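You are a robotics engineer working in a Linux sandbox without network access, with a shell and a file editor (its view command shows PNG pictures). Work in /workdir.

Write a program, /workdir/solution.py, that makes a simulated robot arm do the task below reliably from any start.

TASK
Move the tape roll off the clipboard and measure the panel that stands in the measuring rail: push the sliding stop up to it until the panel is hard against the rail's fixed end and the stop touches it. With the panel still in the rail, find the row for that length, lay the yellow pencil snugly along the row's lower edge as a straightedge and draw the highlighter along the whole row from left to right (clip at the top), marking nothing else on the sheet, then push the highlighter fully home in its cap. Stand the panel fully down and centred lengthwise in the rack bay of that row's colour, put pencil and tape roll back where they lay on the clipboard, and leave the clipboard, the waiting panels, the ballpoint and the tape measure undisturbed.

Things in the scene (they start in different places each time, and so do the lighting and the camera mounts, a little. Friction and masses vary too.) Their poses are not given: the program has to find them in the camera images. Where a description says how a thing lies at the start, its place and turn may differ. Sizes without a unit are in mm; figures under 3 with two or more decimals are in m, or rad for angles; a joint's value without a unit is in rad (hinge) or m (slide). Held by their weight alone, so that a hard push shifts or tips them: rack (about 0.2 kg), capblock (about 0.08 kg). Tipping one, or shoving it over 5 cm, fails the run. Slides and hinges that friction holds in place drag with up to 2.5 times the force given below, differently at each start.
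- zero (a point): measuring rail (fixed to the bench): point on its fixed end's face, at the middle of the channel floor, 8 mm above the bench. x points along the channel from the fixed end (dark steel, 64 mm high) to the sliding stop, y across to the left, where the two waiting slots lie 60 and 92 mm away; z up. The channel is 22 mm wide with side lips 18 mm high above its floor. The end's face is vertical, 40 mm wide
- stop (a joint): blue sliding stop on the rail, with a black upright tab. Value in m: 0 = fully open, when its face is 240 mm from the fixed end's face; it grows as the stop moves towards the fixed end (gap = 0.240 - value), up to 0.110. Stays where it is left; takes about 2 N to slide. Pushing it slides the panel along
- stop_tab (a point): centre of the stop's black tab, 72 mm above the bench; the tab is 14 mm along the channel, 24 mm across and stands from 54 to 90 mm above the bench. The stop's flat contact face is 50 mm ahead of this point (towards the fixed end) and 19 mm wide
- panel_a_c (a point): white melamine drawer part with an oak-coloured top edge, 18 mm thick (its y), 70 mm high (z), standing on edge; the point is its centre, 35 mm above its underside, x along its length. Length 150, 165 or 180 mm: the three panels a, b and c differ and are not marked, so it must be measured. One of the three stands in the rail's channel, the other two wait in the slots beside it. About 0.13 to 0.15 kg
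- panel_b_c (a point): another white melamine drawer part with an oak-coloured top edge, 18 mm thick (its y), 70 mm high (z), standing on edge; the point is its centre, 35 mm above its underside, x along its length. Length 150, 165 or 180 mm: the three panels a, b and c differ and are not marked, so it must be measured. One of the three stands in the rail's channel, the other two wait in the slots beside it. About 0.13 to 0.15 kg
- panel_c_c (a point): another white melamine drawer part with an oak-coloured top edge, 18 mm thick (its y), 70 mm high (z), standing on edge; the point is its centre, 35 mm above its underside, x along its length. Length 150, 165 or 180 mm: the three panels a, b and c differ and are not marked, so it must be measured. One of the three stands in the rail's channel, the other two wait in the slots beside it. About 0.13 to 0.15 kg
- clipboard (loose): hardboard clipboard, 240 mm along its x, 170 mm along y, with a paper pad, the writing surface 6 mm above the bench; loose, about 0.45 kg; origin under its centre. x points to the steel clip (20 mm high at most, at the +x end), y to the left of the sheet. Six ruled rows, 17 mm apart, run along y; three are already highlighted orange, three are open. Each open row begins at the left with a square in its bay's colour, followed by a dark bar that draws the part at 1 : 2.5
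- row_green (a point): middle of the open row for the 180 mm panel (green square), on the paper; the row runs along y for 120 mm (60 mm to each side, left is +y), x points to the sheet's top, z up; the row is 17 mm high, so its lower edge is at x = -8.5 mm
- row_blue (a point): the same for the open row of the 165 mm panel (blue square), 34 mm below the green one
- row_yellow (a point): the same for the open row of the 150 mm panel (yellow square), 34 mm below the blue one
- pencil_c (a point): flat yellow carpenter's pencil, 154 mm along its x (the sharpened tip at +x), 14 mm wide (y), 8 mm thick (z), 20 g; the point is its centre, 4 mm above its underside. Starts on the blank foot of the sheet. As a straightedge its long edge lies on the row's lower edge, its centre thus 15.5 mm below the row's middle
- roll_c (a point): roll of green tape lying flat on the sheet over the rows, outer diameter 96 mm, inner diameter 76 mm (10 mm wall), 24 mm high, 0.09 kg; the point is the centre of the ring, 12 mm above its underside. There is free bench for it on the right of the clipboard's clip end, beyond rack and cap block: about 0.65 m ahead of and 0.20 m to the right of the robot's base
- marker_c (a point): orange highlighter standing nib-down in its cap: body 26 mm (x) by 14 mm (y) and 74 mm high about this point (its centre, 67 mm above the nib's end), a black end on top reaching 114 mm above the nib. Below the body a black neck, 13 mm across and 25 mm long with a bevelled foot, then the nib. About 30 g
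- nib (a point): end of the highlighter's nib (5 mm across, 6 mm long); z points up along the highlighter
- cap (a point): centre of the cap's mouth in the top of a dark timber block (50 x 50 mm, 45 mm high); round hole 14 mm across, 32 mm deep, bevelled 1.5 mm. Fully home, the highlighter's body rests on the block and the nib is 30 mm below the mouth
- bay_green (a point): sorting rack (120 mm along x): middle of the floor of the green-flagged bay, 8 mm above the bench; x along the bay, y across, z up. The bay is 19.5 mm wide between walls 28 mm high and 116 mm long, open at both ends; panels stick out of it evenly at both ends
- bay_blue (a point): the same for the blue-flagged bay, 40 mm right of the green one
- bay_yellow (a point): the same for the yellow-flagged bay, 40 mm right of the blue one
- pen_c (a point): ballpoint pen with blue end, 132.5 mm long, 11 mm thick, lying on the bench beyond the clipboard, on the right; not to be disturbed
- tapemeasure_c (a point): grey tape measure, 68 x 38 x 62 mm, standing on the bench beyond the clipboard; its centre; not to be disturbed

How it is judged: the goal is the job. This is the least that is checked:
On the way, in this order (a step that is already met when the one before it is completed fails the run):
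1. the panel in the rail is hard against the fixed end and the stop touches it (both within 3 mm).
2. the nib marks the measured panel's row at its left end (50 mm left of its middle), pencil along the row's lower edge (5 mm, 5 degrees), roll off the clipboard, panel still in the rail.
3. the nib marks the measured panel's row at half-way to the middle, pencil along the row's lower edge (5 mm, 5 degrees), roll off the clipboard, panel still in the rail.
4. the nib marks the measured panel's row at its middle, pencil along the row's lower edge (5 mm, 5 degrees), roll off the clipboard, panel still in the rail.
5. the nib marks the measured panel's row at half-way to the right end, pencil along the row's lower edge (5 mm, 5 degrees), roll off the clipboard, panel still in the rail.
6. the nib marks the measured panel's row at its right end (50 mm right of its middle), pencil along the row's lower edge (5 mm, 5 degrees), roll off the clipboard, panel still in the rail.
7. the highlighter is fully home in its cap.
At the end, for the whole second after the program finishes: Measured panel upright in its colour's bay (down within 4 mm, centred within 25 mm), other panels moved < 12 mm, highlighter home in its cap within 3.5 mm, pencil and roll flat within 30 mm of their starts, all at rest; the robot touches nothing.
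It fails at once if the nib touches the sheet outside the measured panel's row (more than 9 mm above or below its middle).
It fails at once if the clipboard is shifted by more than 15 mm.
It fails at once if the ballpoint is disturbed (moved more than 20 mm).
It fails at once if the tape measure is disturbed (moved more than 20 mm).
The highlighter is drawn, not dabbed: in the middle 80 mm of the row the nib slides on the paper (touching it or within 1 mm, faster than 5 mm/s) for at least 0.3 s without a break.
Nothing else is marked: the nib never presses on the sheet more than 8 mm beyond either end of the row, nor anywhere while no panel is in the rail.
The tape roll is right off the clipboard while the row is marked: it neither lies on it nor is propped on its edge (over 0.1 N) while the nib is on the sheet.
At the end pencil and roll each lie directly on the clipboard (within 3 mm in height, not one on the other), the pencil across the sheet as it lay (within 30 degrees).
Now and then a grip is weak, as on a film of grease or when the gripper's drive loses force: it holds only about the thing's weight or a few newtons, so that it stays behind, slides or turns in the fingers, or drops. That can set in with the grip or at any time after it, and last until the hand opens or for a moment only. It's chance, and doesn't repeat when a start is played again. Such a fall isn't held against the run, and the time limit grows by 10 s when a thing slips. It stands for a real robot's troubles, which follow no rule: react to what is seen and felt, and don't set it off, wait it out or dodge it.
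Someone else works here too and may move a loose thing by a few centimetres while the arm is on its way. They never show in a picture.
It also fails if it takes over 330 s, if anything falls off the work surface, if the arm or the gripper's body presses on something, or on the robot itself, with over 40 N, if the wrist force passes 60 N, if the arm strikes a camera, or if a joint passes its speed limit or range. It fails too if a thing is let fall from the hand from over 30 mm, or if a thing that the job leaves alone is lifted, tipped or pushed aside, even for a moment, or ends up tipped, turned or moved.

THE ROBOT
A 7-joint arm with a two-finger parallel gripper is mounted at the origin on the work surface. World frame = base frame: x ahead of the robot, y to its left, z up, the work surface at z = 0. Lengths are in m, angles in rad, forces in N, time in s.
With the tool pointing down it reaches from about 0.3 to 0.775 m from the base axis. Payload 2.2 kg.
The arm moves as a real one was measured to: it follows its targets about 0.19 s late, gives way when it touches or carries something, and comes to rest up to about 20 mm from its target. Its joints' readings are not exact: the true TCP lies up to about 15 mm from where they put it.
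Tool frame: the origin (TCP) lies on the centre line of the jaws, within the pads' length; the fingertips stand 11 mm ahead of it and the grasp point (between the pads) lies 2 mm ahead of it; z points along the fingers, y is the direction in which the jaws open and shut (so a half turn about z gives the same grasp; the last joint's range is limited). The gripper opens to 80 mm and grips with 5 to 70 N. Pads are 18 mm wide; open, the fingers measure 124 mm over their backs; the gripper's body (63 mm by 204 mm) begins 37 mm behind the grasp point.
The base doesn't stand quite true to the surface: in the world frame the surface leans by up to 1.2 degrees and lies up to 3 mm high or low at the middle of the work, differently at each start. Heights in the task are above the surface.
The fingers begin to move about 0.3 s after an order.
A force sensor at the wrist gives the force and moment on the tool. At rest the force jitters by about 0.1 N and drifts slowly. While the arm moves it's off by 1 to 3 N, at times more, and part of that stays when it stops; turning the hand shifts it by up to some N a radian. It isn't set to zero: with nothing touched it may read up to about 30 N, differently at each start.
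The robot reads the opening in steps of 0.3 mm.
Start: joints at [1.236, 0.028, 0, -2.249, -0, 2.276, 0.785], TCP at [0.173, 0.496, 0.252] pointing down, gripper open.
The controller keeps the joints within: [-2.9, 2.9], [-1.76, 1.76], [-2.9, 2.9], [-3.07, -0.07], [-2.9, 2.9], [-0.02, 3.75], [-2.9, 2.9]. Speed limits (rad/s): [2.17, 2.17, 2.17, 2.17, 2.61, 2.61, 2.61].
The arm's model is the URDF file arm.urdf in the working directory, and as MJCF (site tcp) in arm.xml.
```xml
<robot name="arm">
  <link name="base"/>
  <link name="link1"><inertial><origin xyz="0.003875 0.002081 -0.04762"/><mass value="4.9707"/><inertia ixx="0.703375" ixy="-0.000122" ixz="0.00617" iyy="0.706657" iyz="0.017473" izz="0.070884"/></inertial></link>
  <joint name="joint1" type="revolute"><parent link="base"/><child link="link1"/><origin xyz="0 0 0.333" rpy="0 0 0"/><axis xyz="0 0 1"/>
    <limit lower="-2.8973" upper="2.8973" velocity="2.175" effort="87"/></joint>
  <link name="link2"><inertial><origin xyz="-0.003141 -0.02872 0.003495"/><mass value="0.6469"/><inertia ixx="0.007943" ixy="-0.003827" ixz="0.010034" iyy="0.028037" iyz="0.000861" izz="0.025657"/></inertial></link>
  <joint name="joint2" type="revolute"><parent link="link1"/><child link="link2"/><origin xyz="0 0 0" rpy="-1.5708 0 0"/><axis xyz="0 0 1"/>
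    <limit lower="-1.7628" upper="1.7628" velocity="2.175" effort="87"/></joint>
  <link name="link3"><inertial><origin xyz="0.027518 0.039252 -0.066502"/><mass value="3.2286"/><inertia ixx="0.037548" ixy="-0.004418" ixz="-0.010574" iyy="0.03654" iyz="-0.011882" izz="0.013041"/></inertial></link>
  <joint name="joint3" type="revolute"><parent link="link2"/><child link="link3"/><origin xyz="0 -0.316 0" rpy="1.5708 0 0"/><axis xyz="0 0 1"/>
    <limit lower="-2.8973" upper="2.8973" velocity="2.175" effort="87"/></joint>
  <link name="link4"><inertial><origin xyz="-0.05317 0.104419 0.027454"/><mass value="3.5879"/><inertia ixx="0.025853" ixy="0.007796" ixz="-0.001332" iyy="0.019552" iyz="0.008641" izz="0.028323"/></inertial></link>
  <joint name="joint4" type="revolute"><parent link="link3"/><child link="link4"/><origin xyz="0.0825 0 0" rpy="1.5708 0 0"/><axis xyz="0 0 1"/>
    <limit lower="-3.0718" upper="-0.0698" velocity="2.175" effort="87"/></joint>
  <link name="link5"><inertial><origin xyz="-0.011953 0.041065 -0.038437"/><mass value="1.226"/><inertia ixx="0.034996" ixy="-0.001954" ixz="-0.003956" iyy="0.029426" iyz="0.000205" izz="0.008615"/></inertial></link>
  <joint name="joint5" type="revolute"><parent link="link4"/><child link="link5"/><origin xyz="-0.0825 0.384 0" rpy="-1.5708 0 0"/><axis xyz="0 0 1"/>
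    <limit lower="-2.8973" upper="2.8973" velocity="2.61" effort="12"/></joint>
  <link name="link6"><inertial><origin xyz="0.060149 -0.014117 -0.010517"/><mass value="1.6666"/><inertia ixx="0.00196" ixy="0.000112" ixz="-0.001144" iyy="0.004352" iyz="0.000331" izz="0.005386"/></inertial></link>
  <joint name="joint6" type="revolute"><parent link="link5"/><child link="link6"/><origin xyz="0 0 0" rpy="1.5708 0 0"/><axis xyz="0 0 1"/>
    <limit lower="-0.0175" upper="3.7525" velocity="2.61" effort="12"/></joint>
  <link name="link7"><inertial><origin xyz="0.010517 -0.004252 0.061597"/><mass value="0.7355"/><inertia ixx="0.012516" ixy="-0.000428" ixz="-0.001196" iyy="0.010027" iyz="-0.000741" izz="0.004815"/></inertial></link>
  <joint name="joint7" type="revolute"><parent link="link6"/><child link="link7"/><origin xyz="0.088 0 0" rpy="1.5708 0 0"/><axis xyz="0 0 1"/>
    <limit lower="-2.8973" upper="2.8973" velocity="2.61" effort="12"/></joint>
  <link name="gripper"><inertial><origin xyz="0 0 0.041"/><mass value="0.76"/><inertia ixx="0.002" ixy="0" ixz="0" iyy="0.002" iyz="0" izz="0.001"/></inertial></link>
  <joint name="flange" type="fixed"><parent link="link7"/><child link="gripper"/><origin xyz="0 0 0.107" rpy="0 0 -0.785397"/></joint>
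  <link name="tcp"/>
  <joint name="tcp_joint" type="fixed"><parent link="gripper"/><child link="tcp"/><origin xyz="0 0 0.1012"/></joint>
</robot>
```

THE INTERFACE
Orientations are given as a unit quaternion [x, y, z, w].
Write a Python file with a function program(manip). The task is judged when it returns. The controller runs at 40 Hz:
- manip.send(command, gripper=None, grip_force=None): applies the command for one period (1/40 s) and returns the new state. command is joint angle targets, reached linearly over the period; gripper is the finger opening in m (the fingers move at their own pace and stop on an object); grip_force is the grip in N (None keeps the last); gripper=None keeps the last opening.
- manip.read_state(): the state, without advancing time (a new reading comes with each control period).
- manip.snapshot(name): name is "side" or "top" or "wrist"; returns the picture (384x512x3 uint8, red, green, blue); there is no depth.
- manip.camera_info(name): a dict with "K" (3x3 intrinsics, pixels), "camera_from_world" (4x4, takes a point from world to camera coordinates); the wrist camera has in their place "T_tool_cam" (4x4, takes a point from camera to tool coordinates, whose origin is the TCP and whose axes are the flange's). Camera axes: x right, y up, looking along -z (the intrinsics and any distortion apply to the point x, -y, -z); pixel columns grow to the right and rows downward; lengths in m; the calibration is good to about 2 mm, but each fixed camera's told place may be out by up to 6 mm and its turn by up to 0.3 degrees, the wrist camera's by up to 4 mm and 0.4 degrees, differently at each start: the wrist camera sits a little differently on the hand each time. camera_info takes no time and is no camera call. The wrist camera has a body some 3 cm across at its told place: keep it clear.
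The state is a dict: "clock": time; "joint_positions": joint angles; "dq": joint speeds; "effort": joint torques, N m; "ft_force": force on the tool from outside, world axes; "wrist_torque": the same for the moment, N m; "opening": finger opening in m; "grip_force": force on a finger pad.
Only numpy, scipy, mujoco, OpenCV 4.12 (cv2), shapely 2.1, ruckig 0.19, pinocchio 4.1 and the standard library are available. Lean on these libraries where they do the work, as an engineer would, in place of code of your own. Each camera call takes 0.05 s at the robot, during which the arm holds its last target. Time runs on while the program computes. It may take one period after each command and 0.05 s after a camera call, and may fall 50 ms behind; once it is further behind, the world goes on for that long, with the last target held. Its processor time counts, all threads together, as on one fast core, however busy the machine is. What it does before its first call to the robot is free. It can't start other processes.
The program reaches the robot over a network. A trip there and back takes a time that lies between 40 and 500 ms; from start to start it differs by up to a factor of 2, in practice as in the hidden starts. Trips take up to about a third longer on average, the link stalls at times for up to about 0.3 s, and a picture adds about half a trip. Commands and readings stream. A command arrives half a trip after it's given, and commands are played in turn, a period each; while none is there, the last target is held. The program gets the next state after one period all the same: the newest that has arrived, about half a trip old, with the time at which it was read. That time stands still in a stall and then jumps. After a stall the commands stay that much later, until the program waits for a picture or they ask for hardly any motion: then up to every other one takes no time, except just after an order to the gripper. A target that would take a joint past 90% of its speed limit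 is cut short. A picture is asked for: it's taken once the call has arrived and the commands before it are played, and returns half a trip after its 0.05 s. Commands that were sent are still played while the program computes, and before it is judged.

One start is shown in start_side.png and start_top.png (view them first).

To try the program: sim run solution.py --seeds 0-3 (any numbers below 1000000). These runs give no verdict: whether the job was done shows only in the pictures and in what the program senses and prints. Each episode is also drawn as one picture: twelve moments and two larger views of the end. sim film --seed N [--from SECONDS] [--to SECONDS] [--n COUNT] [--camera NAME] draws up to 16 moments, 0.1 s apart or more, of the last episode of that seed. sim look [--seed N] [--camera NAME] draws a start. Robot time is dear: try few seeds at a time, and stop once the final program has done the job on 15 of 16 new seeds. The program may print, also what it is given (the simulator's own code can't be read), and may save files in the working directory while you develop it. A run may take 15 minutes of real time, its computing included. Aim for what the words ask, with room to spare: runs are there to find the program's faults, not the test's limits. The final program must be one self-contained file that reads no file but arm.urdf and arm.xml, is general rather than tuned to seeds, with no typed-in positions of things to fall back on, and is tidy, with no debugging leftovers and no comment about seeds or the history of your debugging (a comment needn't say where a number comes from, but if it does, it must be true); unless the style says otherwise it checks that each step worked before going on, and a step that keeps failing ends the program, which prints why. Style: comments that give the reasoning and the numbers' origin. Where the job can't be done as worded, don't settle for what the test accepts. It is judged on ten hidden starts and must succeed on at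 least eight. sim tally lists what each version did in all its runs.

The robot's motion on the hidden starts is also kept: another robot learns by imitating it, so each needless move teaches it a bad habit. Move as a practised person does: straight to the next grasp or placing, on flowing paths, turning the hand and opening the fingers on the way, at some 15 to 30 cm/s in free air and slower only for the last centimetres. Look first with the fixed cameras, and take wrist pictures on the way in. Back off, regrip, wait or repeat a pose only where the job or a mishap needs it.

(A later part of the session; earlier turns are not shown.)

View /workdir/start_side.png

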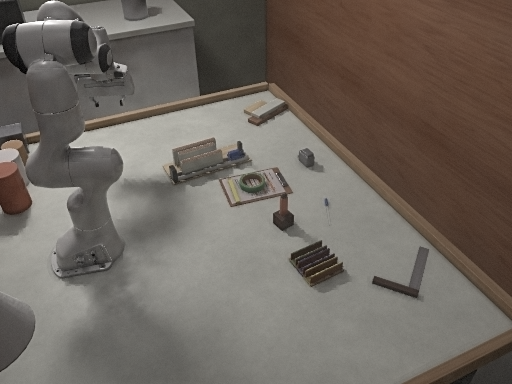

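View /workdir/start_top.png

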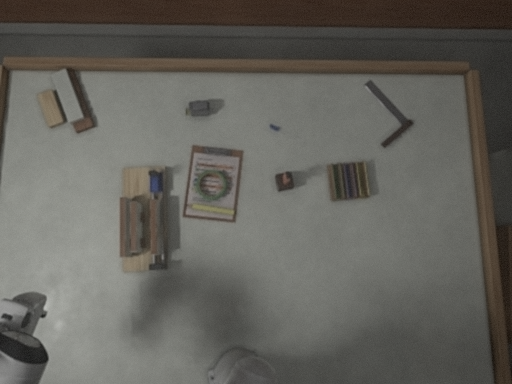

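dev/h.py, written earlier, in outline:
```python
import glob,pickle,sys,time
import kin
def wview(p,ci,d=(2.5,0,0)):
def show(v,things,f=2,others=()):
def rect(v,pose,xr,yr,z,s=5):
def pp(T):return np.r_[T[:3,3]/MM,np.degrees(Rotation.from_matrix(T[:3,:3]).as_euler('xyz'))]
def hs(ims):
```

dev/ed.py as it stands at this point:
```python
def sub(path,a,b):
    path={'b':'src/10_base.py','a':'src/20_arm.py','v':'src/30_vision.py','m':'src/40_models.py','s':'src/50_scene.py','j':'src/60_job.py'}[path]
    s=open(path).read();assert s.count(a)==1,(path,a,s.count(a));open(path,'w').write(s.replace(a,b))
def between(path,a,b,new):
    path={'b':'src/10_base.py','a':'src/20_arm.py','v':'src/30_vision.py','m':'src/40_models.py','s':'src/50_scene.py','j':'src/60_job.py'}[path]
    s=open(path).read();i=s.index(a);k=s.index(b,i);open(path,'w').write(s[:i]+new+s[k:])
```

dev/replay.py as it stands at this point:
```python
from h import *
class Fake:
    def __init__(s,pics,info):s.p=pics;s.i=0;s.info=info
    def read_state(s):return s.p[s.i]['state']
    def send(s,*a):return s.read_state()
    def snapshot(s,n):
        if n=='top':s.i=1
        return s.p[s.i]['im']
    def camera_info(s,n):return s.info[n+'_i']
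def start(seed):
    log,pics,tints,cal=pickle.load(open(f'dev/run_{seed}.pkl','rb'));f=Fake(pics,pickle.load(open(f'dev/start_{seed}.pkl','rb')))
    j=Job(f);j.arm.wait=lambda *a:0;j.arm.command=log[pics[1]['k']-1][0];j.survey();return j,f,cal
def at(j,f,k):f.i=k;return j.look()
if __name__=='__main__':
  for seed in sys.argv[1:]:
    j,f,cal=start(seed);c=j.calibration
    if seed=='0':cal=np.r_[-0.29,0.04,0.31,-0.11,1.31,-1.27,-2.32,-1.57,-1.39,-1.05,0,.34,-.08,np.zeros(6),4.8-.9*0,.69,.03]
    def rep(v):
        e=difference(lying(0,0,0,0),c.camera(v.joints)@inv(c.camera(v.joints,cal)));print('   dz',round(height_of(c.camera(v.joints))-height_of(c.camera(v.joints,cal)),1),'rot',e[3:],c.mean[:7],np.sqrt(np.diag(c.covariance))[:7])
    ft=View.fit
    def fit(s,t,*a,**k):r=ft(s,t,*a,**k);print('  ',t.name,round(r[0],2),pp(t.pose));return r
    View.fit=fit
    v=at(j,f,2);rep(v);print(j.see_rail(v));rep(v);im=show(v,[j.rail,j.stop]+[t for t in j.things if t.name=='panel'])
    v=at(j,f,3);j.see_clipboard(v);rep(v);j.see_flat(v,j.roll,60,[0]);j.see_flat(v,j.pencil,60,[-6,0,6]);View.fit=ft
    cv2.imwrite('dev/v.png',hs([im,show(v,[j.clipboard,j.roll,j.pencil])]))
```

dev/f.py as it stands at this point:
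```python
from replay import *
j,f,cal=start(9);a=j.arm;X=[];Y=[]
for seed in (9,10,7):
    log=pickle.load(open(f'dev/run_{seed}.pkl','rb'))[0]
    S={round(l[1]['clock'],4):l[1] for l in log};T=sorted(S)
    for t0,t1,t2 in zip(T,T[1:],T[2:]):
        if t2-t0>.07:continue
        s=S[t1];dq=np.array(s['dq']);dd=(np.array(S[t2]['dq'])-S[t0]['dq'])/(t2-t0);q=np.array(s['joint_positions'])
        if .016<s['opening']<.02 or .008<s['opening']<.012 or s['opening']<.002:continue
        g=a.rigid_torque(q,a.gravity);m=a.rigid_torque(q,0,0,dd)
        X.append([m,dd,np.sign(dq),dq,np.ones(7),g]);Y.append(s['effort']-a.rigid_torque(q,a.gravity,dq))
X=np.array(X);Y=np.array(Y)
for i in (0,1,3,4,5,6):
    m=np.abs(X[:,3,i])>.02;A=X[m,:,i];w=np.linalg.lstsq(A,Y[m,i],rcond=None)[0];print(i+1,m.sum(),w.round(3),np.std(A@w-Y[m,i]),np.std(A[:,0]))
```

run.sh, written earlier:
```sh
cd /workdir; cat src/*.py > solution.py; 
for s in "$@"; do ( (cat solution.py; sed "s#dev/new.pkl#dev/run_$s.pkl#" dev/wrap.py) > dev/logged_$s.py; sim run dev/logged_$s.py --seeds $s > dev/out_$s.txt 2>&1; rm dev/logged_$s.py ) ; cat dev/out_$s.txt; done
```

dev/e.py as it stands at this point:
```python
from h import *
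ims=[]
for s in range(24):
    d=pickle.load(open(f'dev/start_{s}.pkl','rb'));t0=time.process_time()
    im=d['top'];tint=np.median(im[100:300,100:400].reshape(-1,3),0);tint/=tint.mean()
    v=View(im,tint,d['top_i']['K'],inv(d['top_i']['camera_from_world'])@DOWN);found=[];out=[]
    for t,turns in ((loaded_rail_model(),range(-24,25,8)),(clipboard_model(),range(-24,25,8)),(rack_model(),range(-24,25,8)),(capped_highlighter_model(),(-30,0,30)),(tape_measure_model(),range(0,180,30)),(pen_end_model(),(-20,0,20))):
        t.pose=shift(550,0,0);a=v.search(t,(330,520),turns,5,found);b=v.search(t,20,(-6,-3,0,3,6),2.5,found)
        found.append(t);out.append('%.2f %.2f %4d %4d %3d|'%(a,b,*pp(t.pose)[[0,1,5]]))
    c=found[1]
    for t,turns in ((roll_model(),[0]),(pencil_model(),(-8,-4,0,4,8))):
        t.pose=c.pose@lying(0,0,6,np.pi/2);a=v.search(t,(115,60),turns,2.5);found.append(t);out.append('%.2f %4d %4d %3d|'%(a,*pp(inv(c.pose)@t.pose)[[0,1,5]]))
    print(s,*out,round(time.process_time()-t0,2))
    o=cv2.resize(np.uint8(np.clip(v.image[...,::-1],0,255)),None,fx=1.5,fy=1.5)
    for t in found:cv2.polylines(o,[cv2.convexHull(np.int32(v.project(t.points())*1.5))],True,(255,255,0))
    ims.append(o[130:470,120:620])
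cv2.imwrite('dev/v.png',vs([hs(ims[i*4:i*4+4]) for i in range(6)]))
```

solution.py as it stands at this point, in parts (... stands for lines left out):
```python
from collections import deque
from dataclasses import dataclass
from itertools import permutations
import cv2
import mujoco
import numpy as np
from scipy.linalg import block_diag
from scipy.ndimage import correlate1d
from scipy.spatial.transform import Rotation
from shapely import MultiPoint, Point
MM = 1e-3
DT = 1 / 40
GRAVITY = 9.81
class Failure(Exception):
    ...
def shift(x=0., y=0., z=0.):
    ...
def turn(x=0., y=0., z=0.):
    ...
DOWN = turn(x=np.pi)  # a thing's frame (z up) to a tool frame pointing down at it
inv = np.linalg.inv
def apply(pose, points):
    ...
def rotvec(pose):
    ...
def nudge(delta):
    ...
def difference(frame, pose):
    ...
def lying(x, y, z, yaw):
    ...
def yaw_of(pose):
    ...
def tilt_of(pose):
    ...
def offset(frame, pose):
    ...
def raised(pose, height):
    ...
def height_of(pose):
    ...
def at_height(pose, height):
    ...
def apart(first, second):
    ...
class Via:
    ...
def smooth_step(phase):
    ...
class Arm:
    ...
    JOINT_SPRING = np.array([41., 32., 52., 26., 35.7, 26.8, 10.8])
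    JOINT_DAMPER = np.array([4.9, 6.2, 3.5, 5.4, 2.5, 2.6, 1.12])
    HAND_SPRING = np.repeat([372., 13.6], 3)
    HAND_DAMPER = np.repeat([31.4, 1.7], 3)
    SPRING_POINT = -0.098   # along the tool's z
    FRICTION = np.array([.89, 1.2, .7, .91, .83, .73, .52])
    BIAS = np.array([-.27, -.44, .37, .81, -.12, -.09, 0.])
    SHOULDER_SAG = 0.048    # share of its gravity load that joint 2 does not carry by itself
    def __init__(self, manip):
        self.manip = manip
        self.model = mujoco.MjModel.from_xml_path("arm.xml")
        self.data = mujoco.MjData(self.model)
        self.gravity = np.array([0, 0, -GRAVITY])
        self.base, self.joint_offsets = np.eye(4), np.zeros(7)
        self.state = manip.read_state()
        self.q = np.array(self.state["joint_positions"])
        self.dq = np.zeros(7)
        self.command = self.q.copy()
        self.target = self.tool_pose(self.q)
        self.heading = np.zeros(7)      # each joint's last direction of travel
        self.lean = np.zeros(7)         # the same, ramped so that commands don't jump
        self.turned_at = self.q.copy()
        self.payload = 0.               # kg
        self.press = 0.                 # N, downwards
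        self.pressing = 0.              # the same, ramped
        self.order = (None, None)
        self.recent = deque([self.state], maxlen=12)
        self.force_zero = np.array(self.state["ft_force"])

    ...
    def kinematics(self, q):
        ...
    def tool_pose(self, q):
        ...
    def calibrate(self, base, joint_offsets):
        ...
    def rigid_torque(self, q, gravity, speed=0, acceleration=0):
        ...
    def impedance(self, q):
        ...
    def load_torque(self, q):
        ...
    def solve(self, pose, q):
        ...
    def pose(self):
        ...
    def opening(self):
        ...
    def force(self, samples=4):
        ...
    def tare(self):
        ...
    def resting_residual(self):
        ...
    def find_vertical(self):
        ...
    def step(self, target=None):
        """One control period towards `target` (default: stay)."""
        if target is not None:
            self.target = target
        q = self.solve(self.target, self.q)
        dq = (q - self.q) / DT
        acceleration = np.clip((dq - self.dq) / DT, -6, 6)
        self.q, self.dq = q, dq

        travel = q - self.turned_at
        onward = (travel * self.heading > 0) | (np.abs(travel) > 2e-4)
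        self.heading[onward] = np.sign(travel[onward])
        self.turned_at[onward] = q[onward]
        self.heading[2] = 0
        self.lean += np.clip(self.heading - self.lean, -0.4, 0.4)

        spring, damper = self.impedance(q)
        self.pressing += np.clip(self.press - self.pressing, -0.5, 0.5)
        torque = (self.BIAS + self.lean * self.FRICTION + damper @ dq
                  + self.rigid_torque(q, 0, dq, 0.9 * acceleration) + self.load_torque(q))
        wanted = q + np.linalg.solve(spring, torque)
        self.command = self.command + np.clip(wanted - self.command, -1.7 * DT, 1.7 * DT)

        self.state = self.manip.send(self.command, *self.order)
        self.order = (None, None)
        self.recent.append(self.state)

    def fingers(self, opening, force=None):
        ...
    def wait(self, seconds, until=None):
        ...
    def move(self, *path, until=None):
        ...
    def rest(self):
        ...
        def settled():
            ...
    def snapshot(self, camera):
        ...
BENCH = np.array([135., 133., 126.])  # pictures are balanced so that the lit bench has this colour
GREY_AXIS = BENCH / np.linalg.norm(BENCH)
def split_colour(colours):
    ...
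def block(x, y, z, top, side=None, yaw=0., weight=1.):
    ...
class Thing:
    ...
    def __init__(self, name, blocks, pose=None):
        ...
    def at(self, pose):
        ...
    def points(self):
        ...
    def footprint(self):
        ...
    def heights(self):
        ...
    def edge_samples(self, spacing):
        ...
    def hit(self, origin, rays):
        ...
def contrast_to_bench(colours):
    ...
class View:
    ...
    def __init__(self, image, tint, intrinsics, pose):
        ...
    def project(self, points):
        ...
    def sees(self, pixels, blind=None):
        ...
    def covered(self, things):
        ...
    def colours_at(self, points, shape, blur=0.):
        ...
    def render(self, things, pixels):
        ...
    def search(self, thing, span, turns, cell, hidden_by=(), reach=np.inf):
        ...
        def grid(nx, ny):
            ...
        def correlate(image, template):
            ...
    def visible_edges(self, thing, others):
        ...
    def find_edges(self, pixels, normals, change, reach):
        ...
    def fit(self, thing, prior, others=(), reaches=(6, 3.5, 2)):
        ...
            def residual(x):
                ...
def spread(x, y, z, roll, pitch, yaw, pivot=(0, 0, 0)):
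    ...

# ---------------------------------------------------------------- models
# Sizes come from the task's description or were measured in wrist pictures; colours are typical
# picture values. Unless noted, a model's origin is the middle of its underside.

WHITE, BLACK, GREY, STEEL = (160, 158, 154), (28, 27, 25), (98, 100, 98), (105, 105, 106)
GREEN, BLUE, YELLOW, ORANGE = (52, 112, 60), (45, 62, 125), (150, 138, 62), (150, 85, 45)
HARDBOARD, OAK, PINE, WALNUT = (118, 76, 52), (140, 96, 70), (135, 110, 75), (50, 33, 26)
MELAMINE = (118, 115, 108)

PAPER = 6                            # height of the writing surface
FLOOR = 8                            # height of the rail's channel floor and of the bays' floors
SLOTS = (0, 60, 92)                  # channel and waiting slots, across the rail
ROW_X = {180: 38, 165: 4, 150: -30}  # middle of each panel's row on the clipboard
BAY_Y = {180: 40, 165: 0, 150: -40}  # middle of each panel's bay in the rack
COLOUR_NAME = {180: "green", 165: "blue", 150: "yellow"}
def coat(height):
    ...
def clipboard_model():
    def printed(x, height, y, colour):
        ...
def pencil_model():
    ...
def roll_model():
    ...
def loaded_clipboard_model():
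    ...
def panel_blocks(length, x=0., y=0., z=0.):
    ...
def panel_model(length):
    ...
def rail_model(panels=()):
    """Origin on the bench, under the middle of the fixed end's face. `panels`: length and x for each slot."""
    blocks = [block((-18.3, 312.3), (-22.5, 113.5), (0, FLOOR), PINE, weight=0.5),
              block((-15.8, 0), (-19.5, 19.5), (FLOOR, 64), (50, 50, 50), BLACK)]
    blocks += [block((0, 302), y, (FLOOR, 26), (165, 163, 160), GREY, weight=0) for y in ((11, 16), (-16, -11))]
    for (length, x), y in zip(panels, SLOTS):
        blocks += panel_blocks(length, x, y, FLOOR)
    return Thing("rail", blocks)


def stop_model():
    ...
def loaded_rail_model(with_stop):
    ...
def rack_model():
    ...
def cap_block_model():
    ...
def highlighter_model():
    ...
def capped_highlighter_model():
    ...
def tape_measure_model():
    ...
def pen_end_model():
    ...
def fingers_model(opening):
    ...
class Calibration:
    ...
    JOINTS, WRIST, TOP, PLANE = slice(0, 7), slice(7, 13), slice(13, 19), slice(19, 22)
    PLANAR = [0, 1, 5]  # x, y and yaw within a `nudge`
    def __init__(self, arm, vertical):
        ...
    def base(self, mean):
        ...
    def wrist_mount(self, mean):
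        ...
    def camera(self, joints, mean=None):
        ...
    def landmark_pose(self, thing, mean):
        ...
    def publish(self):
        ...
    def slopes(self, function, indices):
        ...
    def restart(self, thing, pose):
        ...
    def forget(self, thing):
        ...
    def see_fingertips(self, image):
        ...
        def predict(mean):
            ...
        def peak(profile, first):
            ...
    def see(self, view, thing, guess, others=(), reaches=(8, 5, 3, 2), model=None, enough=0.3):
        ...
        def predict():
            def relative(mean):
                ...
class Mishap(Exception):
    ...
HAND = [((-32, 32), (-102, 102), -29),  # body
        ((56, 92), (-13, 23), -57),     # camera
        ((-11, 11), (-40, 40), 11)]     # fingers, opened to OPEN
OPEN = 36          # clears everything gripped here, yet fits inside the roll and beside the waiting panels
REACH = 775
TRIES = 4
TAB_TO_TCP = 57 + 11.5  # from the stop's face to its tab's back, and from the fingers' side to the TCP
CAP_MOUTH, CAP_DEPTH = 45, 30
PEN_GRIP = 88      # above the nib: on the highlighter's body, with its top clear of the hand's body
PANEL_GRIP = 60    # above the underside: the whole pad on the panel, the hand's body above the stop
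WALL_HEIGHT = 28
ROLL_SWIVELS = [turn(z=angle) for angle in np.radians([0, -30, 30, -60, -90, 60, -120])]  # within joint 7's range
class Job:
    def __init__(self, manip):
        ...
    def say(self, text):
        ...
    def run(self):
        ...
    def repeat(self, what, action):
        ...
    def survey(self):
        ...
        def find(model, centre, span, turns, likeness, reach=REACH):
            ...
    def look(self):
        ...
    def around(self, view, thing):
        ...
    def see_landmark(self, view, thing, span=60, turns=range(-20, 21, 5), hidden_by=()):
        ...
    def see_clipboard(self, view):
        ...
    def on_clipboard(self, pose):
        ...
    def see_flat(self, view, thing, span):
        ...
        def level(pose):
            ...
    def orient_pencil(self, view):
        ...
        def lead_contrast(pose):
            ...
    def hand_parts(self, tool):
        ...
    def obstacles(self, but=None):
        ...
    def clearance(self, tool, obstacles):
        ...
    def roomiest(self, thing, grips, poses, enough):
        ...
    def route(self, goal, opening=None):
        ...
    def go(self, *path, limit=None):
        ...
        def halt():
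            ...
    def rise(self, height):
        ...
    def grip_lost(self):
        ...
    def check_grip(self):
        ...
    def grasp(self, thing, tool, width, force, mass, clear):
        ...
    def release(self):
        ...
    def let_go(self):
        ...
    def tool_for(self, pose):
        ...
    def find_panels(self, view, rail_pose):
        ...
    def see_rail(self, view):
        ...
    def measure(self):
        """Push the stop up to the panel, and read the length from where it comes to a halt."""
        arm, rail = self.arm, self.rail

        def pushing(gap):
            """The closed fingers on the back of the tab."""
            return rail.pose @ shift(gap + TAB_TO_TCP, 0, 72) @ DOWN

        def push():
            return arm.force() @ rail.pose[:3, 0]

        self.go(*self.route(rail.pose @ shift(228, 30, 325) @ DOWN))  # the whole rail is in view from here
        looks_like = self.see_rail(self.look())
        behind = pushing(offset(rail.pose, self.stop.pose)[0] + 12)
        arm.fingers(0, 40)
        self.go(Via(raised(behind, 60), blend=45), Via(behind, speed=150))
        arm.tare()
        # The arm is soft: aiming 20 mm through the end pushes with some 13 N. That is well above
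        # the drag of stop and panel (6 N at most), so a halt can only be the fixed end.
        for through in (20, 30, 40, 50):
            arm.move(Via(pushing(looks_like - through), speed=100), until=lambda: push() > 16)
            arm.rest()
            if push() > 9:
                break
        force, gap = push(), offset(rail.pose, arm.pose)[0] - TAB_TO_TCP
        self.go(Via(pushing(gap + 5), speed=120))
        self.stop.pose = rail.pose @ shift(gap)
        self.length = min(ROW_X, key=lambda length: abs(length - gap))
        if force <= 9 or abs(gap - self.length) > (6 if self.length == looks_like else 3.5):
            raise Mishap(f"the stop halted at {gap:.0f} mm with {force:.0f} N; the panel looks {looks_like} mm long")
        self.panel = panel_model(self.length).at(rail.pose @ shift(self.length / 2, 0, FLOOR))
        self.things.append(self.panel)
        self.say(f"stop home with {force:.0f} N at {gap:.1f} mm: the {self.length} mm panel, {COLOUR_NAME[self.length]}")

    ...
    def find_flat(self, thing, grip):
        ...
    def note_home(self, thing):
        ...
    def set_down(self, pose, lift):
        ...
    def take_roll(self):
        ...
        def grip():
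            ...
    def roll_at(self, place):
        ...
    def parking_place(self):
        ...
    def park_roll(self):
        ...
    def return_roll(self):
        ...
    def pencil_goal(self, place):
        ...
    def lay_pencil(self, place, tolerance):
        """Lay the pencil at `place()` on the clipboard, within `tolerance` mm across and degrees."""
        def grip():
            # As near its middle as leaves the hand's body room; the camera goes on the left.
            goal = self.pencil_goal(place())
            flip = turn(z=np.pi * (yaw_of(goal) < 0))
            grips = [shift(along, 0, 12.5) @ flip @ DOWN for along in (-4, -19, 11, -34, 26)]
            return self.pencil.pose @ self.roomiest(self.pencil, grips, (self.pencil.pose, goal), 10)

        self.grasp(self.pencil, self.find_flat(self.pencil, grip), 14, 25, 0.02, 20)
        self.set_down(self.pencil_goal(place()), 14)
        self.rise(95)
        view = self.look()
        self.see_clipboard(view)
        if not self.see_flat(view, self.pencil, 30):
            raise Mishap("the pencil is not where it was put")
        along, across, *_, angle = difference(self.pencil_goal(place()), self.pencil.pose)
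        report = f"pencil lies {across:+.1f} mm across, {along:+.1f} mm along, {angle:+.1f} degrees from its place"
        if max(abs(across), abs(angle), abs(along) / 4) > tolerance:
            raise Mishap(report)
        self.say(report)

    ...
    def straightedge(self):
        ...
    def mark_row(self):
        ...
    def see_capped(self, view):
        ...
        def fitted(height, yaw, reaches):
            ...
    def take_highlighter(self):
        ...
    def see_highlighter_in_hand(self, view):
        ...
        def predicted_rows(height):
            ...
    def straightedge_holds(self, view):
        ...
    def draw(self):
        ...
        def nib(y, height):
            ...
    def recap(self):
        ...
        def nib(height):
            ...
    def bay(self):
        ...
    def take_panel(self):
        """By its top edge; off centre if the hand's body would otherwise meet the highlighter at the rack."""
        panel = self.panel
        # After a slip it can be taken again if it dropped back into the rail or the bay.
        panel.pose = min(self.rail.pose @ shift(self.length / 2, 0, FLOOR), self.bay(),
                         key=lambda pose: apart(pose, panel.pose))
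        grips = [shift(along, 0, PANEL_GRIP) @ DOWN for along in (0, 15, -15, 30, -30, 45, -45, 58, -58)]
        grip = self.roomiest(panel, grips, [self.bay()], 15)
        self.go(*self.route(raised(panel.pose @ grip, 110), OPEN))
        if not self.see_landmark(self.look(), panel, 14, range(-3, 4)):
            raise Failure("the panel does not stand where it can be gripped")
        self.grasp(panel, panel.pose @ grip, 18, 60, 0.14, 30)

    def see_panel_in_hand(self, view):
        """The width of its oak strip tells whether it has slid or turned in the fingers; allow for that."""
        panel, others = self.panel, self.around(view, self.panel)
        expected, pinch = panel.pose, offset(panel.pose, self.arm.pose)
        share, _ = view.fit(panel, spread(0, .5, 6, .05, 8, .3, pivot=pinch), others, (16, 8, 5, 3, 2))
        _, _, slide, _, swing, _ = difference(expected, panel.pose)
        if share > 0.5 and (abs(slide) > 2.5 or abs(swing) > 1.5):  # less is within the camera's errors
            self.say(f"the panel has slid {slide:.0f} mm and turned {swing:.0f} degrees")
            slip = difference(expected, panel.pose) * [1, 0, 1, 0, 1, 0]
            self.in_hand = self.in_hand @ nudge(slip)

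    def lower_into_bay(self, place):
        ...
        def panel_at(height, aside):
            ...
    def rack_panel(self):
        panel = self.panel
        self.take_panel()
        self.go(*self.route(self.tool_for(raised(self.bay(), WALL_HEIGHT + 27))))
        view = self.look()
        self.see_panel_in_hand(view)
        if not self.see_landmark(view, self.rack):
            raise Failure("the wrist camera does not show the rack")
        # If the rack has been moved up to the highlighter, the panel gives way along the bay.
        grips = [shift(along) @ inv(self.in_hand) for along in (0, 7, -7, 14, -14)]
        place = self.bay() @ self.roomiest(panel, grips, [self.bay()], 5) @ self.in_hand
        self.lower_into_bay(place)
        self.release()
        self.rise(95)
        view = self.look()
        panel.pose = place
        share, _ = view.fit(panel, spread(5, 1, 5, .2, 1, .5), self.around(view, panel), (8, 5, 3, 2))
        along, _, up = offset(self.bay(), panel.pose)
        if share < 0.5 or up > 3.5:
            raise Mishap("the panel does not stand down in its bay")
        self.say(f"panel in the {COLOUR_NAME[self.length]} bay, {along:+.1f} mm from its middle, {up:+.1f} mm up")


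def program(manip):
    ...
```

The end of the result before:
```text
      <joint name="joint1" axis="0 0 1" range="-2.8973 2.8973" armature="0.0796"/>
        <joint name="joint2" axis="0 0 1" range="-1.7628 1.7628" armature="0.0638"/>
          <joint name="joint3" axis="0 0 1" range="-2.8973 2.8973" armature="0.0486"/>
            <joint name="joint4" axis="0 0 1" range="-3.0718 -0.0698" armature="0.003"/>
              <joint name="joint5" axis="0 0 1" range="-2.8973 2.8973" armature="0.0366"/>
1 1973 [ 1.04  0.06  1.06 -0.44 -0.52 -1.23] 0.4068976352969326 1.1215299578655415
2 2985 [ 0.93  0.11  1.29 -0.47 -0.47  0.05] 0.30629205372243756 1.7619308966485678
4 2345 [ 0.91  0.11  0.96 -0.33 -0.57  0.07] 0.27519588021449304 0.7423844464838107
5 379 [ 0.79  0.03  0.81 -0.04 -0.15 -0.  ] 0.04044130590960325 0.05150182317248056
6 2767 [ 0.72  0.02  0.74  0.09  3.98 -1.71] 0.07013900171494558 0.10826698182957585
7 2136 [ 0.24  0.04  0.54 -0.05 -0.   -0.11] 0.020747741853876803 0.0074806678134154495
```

```bash
cd /workdir && cat > dev/simple.py <<'E'
from h import *
class Plant:
    def __init__(s):
        s.m=mujoco.MjModel.from_xml_path('arm.xml');s.m.opt.gravity[:]=0;s.m.opt.timestep=DT/12;s.m.dof_frictionloss[:]=Arm.FRICTION;s.m.opt.noslip_iterations=5;s.m.dof_damping[:]=0;s.m.opt.disableflags|=mujoco.mjtDisableBit.mjDSBL_CONTACT|mujoco.mjtDisableBit.mjDSBL_ACTUATION
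        s.d=mujoco.MjData(s.m);s.d.qpos[:]=[.1,.3,0,-2.3,0,2.6,-.7];s.c=s.d.qpos.copy();s.a=None;s.tr=[]
    def read_state(s):return dict(joint_positions=s.d.qpos.copy(),dq=s.d.qvel.copy(),ft_force=np.zeros(3))
    def send(s,c,*a):
        K,D=s.a.impedance(s.d.qpos.copy());L=s.a.BIAS+s.a.load_torque(s.d.qpos.copy())
        for k in range(12):
            s.d.qfrc_applied[:]=K@(s.c+(c-s.c)*(k+.5)/12-s.d.qpos)-D@s.d.qvel-L;mujoco.mj_step(s.m,s.d)
        s.c=c.copy();s.tr.append(np.r_[s.a.target[:3,3],s.a.tool_pose(s.d.qpos.copy())[:3,3]]/MM);return s.read_state()
p=Plant();a=p.a=Arm(p);P=lying(456,54,60,1.6)@DOWN;a.move(Via(P));a.move(Via(raised(P,-42),speed=110));a.wait(.5);print(p.tr[-1][3:]-p.tr[-1][:3])
for dx in (45,-80,115):
    n=len(p.tr);T=a.target;G=shift(dx)@T;a.move(Via(raised(T,14),250,22),Via(raised(G,14),blend=15),Via(G,45));a.wait(.3);t=np.array(p.tr[n:]);print(dx,'final',t[-1,3:]-t[-1,:3],'overshoot',(np.sign(dx)*(t[:,3]-t[-1,0])).max())
E
python3 dev/simple.py
cat > dev/p.py <<'E'
from ed import *
sub('a','''        q = self.solve(self.target, self.q)
        dq = (q - self.q) / DT
        acceleration = np.clip((dq - self.dq) / DT, -6, 6)
        self.q, self.dq = q, dq
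''','''        # Running one period behind the path gives speed and acceleration without a lag of their own.
        before, q, after = self.previous_q, self.q, self.solve(self.target, self.q)
        dq = (after - before) / (2 * DT)
        acceleration = np.clip((after - 2 * q + before) / DT ** 2, -6, 6)
        self.previous_q, self.q = q, after
''')
sub('a','        self.dq = np.zeros(7)\n','        self.previous_q = self.q.copy()\n')
sub('a','''damper @ dq
                  + self.rigid_torque(q, 0, dq, 0.9 * acceleration) + self.load_torque(q))''','''damper @ dq + self.load_torque(q)
                  + self.rigid_torque(q, 0, dq, 0.95 * acceleration) + self.model.dof_armature * acceleration)''')
sub('a','''        travel = q - self.turned_at
        onward = (travel * self.heading > 0) | (np.abs(travel) > 2e-4)
        self.heading[onward] = np.sign(travel[onward])
        self.turned_at[onward] = q[onward]''','''        travel = after - self.turned_at
        onward = (travel * self.heading > 0) | (np.abs(travel) > 2e-4)
        self.heading[onward] = np.sign(travel[onward])
        self.turned_at[onward] = after[onward]''')
E
python3 dev/p.py; python3 dev/simple.py
```

```text
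[ 0.5   0.6  -1.65]
45 final [ 0.41 -0.62 -0.89] overshoot 1.6496893105731942
-80 final [ 0.04  0.72 -0.51] overshoot 2.3287068451429036
115 final [ 0.31 -0.5  -0.6 ] overshoot 1.482343586766433
[ 0.04  0.3  -0.22]
45 final [ 0.11 -0.35 -0.21] overshoot 0.10527998092055668
-80 final [-0.04  0.29 -0.25] overshoot 0.9195333211619072
115 final [ 0.05 -0.22 -0.08] overshoot 0.0969489369196026
```

```bash
cd /workdir && cat > dev/f.py <<'E'
from replay import *
ims=[]
for seed,L in {1:150,4:180,5:180,6:180,9:150,10:180,11:180,7:165,8:150}.items():
    j,f,cal=start(seed);c=j.calibration;log=pickle.load(open(f'dev/run_{seed}.pkl','rb'))[0]
    fp=j.find_panels
    def g(*a):r=fp(*a);g.r=r;g.p=a[1];return r
    j.find_panels=g
    v=at(j,f,2);j.see_rail(v);k=f.p[2]['k'];F=[(l[1]['ft_force']-l[4])@j.rail.pose[:3,0] for l in log[k:k+260]];i=k+np.argmax(F)
    a=offset(j.rail.pose,j.arm.tool_pose(log[i][1]['joint_positions']))-[TAB_TO_TCP+L,0,72]
    if seed in(9,10,11):ims.append(show(v,[rail_model(g.r).at(j.rail.pose),j.stop])[:,250:700])
    v2=at(j,f,10);ft=f.p[10]['fits'][0];pn=panel_model(L).at(v2.pose@inv(ft[2])@ft[5]);v2.fit(pn,spread(5,5,3,.2,.2,2),[],(8,4,2))
    print(seed,'felt',a,'panel end',offset(j.rail.pose,pn.pose)-[L/2,0,8],'coarse',offset(j.rail.pose,g.p),'stop',offset(j.rail.pose,j.stop.pose)[0].round(1),'pitch',difference(j.rail.pose@DOWN,j.arm.tool_pose(log[i][1]['joint_positions']))[4].round(1))
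cv2.imwrite('dev/v.png',cv2.resize(hs(ims),None,fx=1.4,fy=1.4))
E
python3 dev/f.py
```

View /workdir/dev/v.png

```text
1 felt [-2.69 -0.09  0.48] panel end [-1.05 -1.13 -1.21] coarse [ 1.47 -3.95  0.  ] stop 212.2 pitch 0.8
4 felt [-1.53  0.12 -0.4 ] panel end [-8.33 -0.3  -4.91] coarse [-1.25  1.14  0.  ] stop 216.4 pitch 0.7
5 felt [-2.39  0.01 -0.38] panel end [-7.49 -0.35 -2.91] coarse [-0.28  1.3   0.  ] stop 215.1 pitch 0.7
6 felt [-1.94  0.14 -0.21] panel end [-2.07  0.18 -3.43] coarse [-0.64  1.55  0.  ] stop 238.2 pitch 0.8
9 felt [-3.48  0.   -0.18] panel end [-1.66  0.1  -2.09] coarse [-0.13  1.09  0.  ] stop 220.3 pitch 0.9
10 felt [-5.17  0.17  0.13] panel end [-2.79 -0.4   1.05] coarse [-2.22 -0.87  0.  ] stop 213.4 pitch 1.5
11 felt [ 1.63 -0.14  0.03] panel end [-14.25  -0.35  -4.46] coarse [ 4.33 -0.09 -0.  ] stop 230.6 pitch 1.0
7 felt [1.16 0.39 0.67] panel end [ 1.94  0.   -1.41] coarse [-0.48 -0.03  0.  ] stop 214.1 pitch 2.3
8 felt [-0.17 -0.14 -0.15] panel end [ 1.1  -0.35 -1.49] coarse [0.51 0.37 0.  ] stop 218.7 pitch 0.9
```

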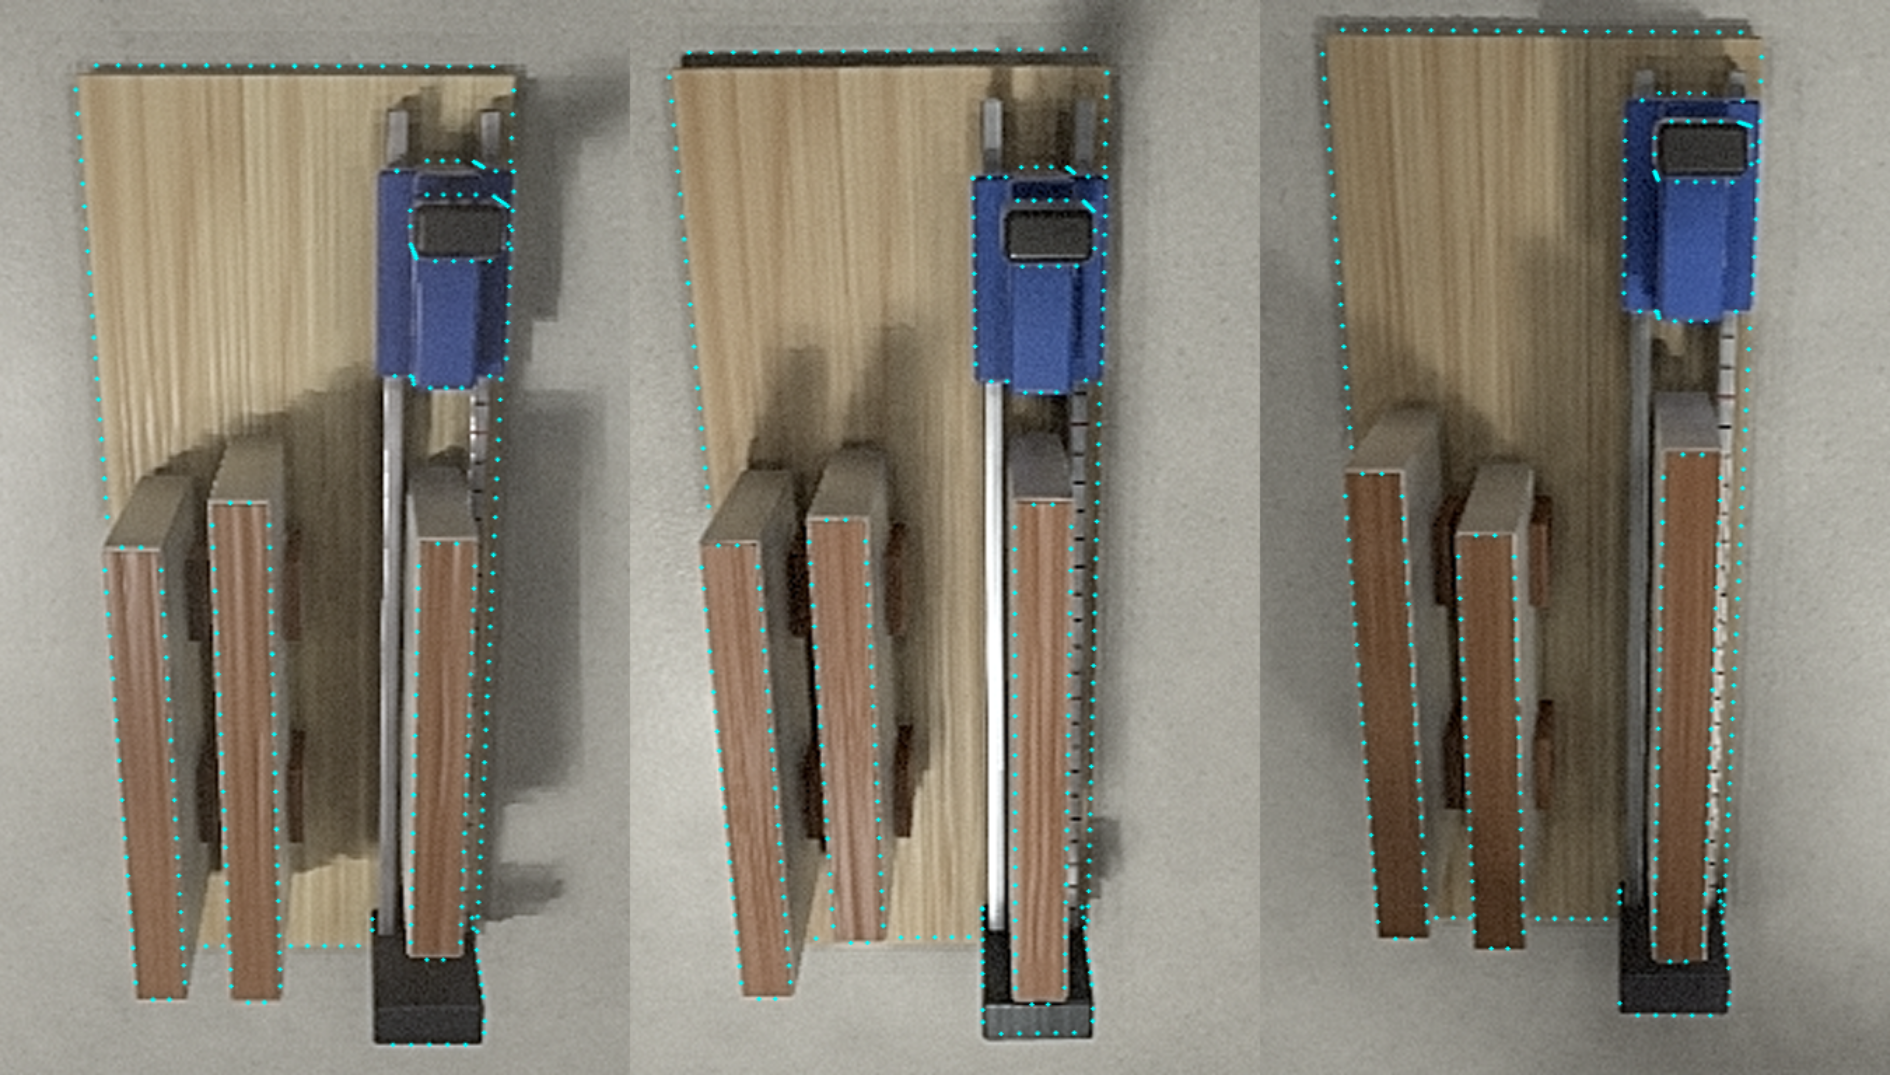

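```bash
cd /workdir && cat > dev/p.py <<'E'
from ed import *
sub('m','(135, 110, 75)','(155, 132, 92)')
sub('m','PINE, weight=0.5','PINE, weight=0.25')
sub('j','raised(panel.pose @ grip, 110)','raised(panel.pose @ grip, 125)')
sub('j','panel, 14, range(-3, 4))','panel, (2, 12), range(-3, 4))')
sub('j','spread(0, .5, 6, .05, 8, .3, pivot=pinch)','spread(2, .5, 4, .05, 5, .3, pivot=pinch)')
sub('j','''        _, _, slide, _, swing, _ = difference(expected, panel.pose)
        if share > 0.5 and (abs(slide) > 2.5 or abs(swing) > 1.5):  # less is within the camera's errors
            self.say(f"the panel has slid {slide:.0f} mm and turned {swing:.0f} degrees")
            slip = difference(expected, panel.pose) * [1, 0, 1, 0, 1, 0]
''','''        slip = difference(expected, panel.pose) * [1, 0, 1, 0, 1, 0]
        if share > 0.5 and (abs(slip[2]) > 3 or abs(slip[4]) > 2):  # less is within the camera's errors
            self.say(f"the panel has slid {slip[2]:.0f} mm and turned {slip[4]:.0f} degrees")
''')
sub('j','''        self.rise(95)
        view = self.look()
        panel.pose = place''','''        self.rise(125)
        view = self.look()
        panel.pose = place''')
sub('j','aiming 20 mm through','aiming 22 mm through');sub('j','(20, 30, 40, 50)','(22, 32, 42, 52)')
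sub('j','(6 if self.length','(7 if self.length')
E
python3 dev/p.py; python3 dev/f.py | cut -c1-40; cat > dev/g.py <<'E'
from replay import *
for seed in (1,4,5,6,9,10,11,7,8):
    log,pics,tints,cal=pickle.load(open(f'dev/run_{seed}.pkl','rb'))
    p=[p for p in pics if any(x[0]=='rack' for x in p['fits'])][0];n,s,vp,K,b,tp,p0,o,bl=p['fits'][0];v=View(p['im'],tints['wrist'],K,vp);v.blind=bl
    t=Thing(n,b,p0);sh=v.fit(t,spread(2, .5, 4, .05, 5, .3,pivot=(0,0,60)),[Thing('',*a) for a in o],(16,8,5,3,2))[0];print(seed,sh,difference(p0,t.pose))
E
python3 dev/g.py; sed -i 's/loaded_rail_model()/loaded_rail_model(True)/;s/(clipboard_model()/(loaded_clipboard_model()/;s/;tint\/=tint.mean()//' dev/e.py; python3 dev/e.py | cut -c1-30
```

```text
1 felt [ 0.91 -0.38  2.07] panel end [ 2
4 felt [-0.72 -0.5  -0.38] panel end [-7
5 felt [-1.59 -0.29 -0.29] panel end [-6
6 felt [-1.54 -0.02 -0.56] panel end [-1
9 felt [-3.19 -0.51  0.07] panel end [-1
10 felt [ 0.36 -0.48  0.83] panel end [ 
11 felt [ 1.11 -0.26  0.11] panel end [-
7 felt [0.53 0.4  0.9 ] panel end [ 1.52
8 felt [-0.32 -0.34  0.63] panel end [ 1
1 1.0 [-0.05  0.41 -0.53 -0.   -0.2   0.04]
4 1.0 [ 0.37  0.37  1.86 -0.   -0.37  0.07]
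5 0.9583333333333334 [-0.43  0.24  0.1  -0.    0.41 -0.01]
6 0.9375 [-0.1   0.19  0.09 -0.    0.1   0.01]
9 0.9411764705882353 [-0.99  0.39 -0.21 -0.    0.25 -0.04]
10 1.0 [-1.63  0.42  1.79 -0.    1.56  0.05]
11 0.65 [-0.23  0.23  0.32 -0.    0.21  0.09]
7 1.0 [-0.15  0.5  -0.13 -0.    0.14  0.06]
8 1.0 [-0.14 -0.14  2.95  0.   -0.06 -0.09]
0 0.79 0.77  397  253  -8| 0.6
1 0.65 0.69  255  342   6| 0.6
2 0.76 0.75  374  265  -5| 0.6
3 0.70 0.69  322  270   0| 0.6
4 0.67 0.69  355  373  -8| 0.5
5 0.74 0.73  361  252  -5| 0.5
6 0.67 0.69  338  330  -1| 0.5
7 0.76 0.74  356  240  -5| 0.5
8 0.70 0.72  360  217   3| 0.5
9 0.73 0.73  372  247   3| 0.5
10 0.68 0.67  309  335  -5| 0.
11 0.75 0.75  350  265  -8| 0.
12 0.75 0.77  379  245  -5| 0.
13 0.60 0.60  319  402  -5| 0.
14 0.68 0.71  320  287   6| 0.
15 0.69 0.70  340  293  -8| 0.
16 0.74 0.77  331  310  -1| 0.
17 0.64 0.65  328  237  -1| 0.
18 0.76 0.74  359  237  -5| 0.
19 0.69 0.70  306  340  -5| 0.
20 0.66 0.72  290  362   0| 0.
21 0.71 0.68  314  305  -5| 0.
22 0.72 0.71  372  267   3| 0.
23 0.75 0.77  331  305  -5| 0.
```

```bash
cd /workdir && bash dev/run.sh 12 13 14 17 | grep -v "drawn\|^1 run"
```

```text
seed 12: ran (59.54 s, 1.98 s of it while the program computed)
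  peaks (forces smoothed over 0.04 s; joint_speed as a share of its limit): {'wrist_N': 13.65, 'joint_speed': 0.63}
  printed:
      8.5 s  stop home with 13 N at 150.4 mm: the 150 mm panel, yellow
     22.3 s  pencil lies -0.5 mm across, +0.2 mm along, +0.1 degrees from its place
     34.1 s  stroke pressed with 3.4 to 2.6 N, ending +1.9 mm short, -0.2 mm up
     39.8 s  capping the highlighter: it stands 2 mm proud
     45.6 s  capping the highlighter: it stands 3 mm proud
     51.6 s  capping the highlighter: it stands 2 mm proud
     57.4 s  capping the highlighter: it stands 2 mm proud
     58.1 s  giving up: capping the highlighter failed 4 times
    cal [0.07, 0.41, 0.17, 0.01, 1.11, -1.04, -2.76, 0.73, 2.03, 1.27, 0.22, 0.05, -0.05, 0.78, -0.67, -0.85]
seed 13: ran (78.48 s, 1.88 s of it while the program computed)
  peaks (forces smoothed over 0.04 s; joint_speed as a share of its limit): {'wrist_N': 12.9, 'joint_speed': 0.65}; upsets: ['rack was moved 32 mm at 15.7 s']
  printed:
      9.1 s  stop home with 11 N at 164.4 mm: the 165 mm panel, blue
     24.8 s  pencil lies -0.7 mm across, +0.3 mm along, -0.0 degrees from its place
     37.7 s  stroke pressed with 2.4 to 2.2 N, ending +1.1 mm short, -0.3 mm up
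     44.6 s  highlighter home (+1.1 mm)
     60.2 s  panel in the blue bay, +0.2 mm from its middle, -1.5 mm up
     68.3 s  pencil lies -1.9 mm across, +0.4 mm along, -0.0 degrees from its place
     76.9 s  tape roll back, 0.9 mm from its place
     76.9 s  done
    cal [0.03, 0.34, 0.19, 0.09, 1.28, -1.15, -2.52, -1.12, 0.13, 0.13, -0.07, -0.15, -0.18, 1.91, 0.25, 0.52]
seed 14: ran (46.66 s, 1.24 s of it while the program computed)
  peaks (forces smoothed over 0.04 s; joint_speed as a share of its limit): {'wrist_N': 14.07, 'joint_speed': 0.65}
  printed:
      8.8 s  stop home with 13 N at 180.3 mm: the 180 mm panel, green
     25.1 s  pencil lies -0.8 mm across, +0.7 mm along, -0.2 degrees from its place
     32.8 s  the highlighter has slid -9 mm and turned -3 degrees
     39.3 s  stroke pressed with 1.1 to 0.5 N, ending -0.2 mm short, -8.9 mm up
     45.1 s  giving up: the highlighter is not in its cap
    cal [0.11, 0.33, 0.37, 0.02, 1.19, -1.22, -2.67, -0.79, -0.8, -1.45, 0.08, 0.16, -0.01, 0.69, -0.5, -0.51]
seed 17: ran (74.43 s, 1.91 s of it while the program computed)
  peaks (forces smoothed over 0.04 s; joint_speed as a share of its limit): {'wrist_N': 12.47, 'joint_speed': 0.64}
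  printed:
      8.5 s  stop home with 12 N at 149.1 mm: the 150 mm panel, yellow
     24.4 s  pencil lies -1.1 mm across, +0.2 mm along, -0.1 degrees from its place
     36.3 s  stroke pressed with 3.6 to 2.6 N, ending +1.2 mm short, -0.3 mm up
     42.1 s  highlighter home (+0.2 mm)
     55.9 s  panel in the yellow bay, -1.3 mm from its middle, -2.0 mm up
     63.4 s  pencil lies -1.6 mm across, +0.3 mm along, -0.2 degrees from its place
     72.8 s  tape roll back, 3.6 mm from its place
     72.8 s  done
    cal [0.16, 0.4, 0.33, 0.02, 1.34, -1.18, -2.75, 1.14, 2.81, 1.6, 0.14, -0.08, -0.22, 1.53, 0.83, -0.26]
```

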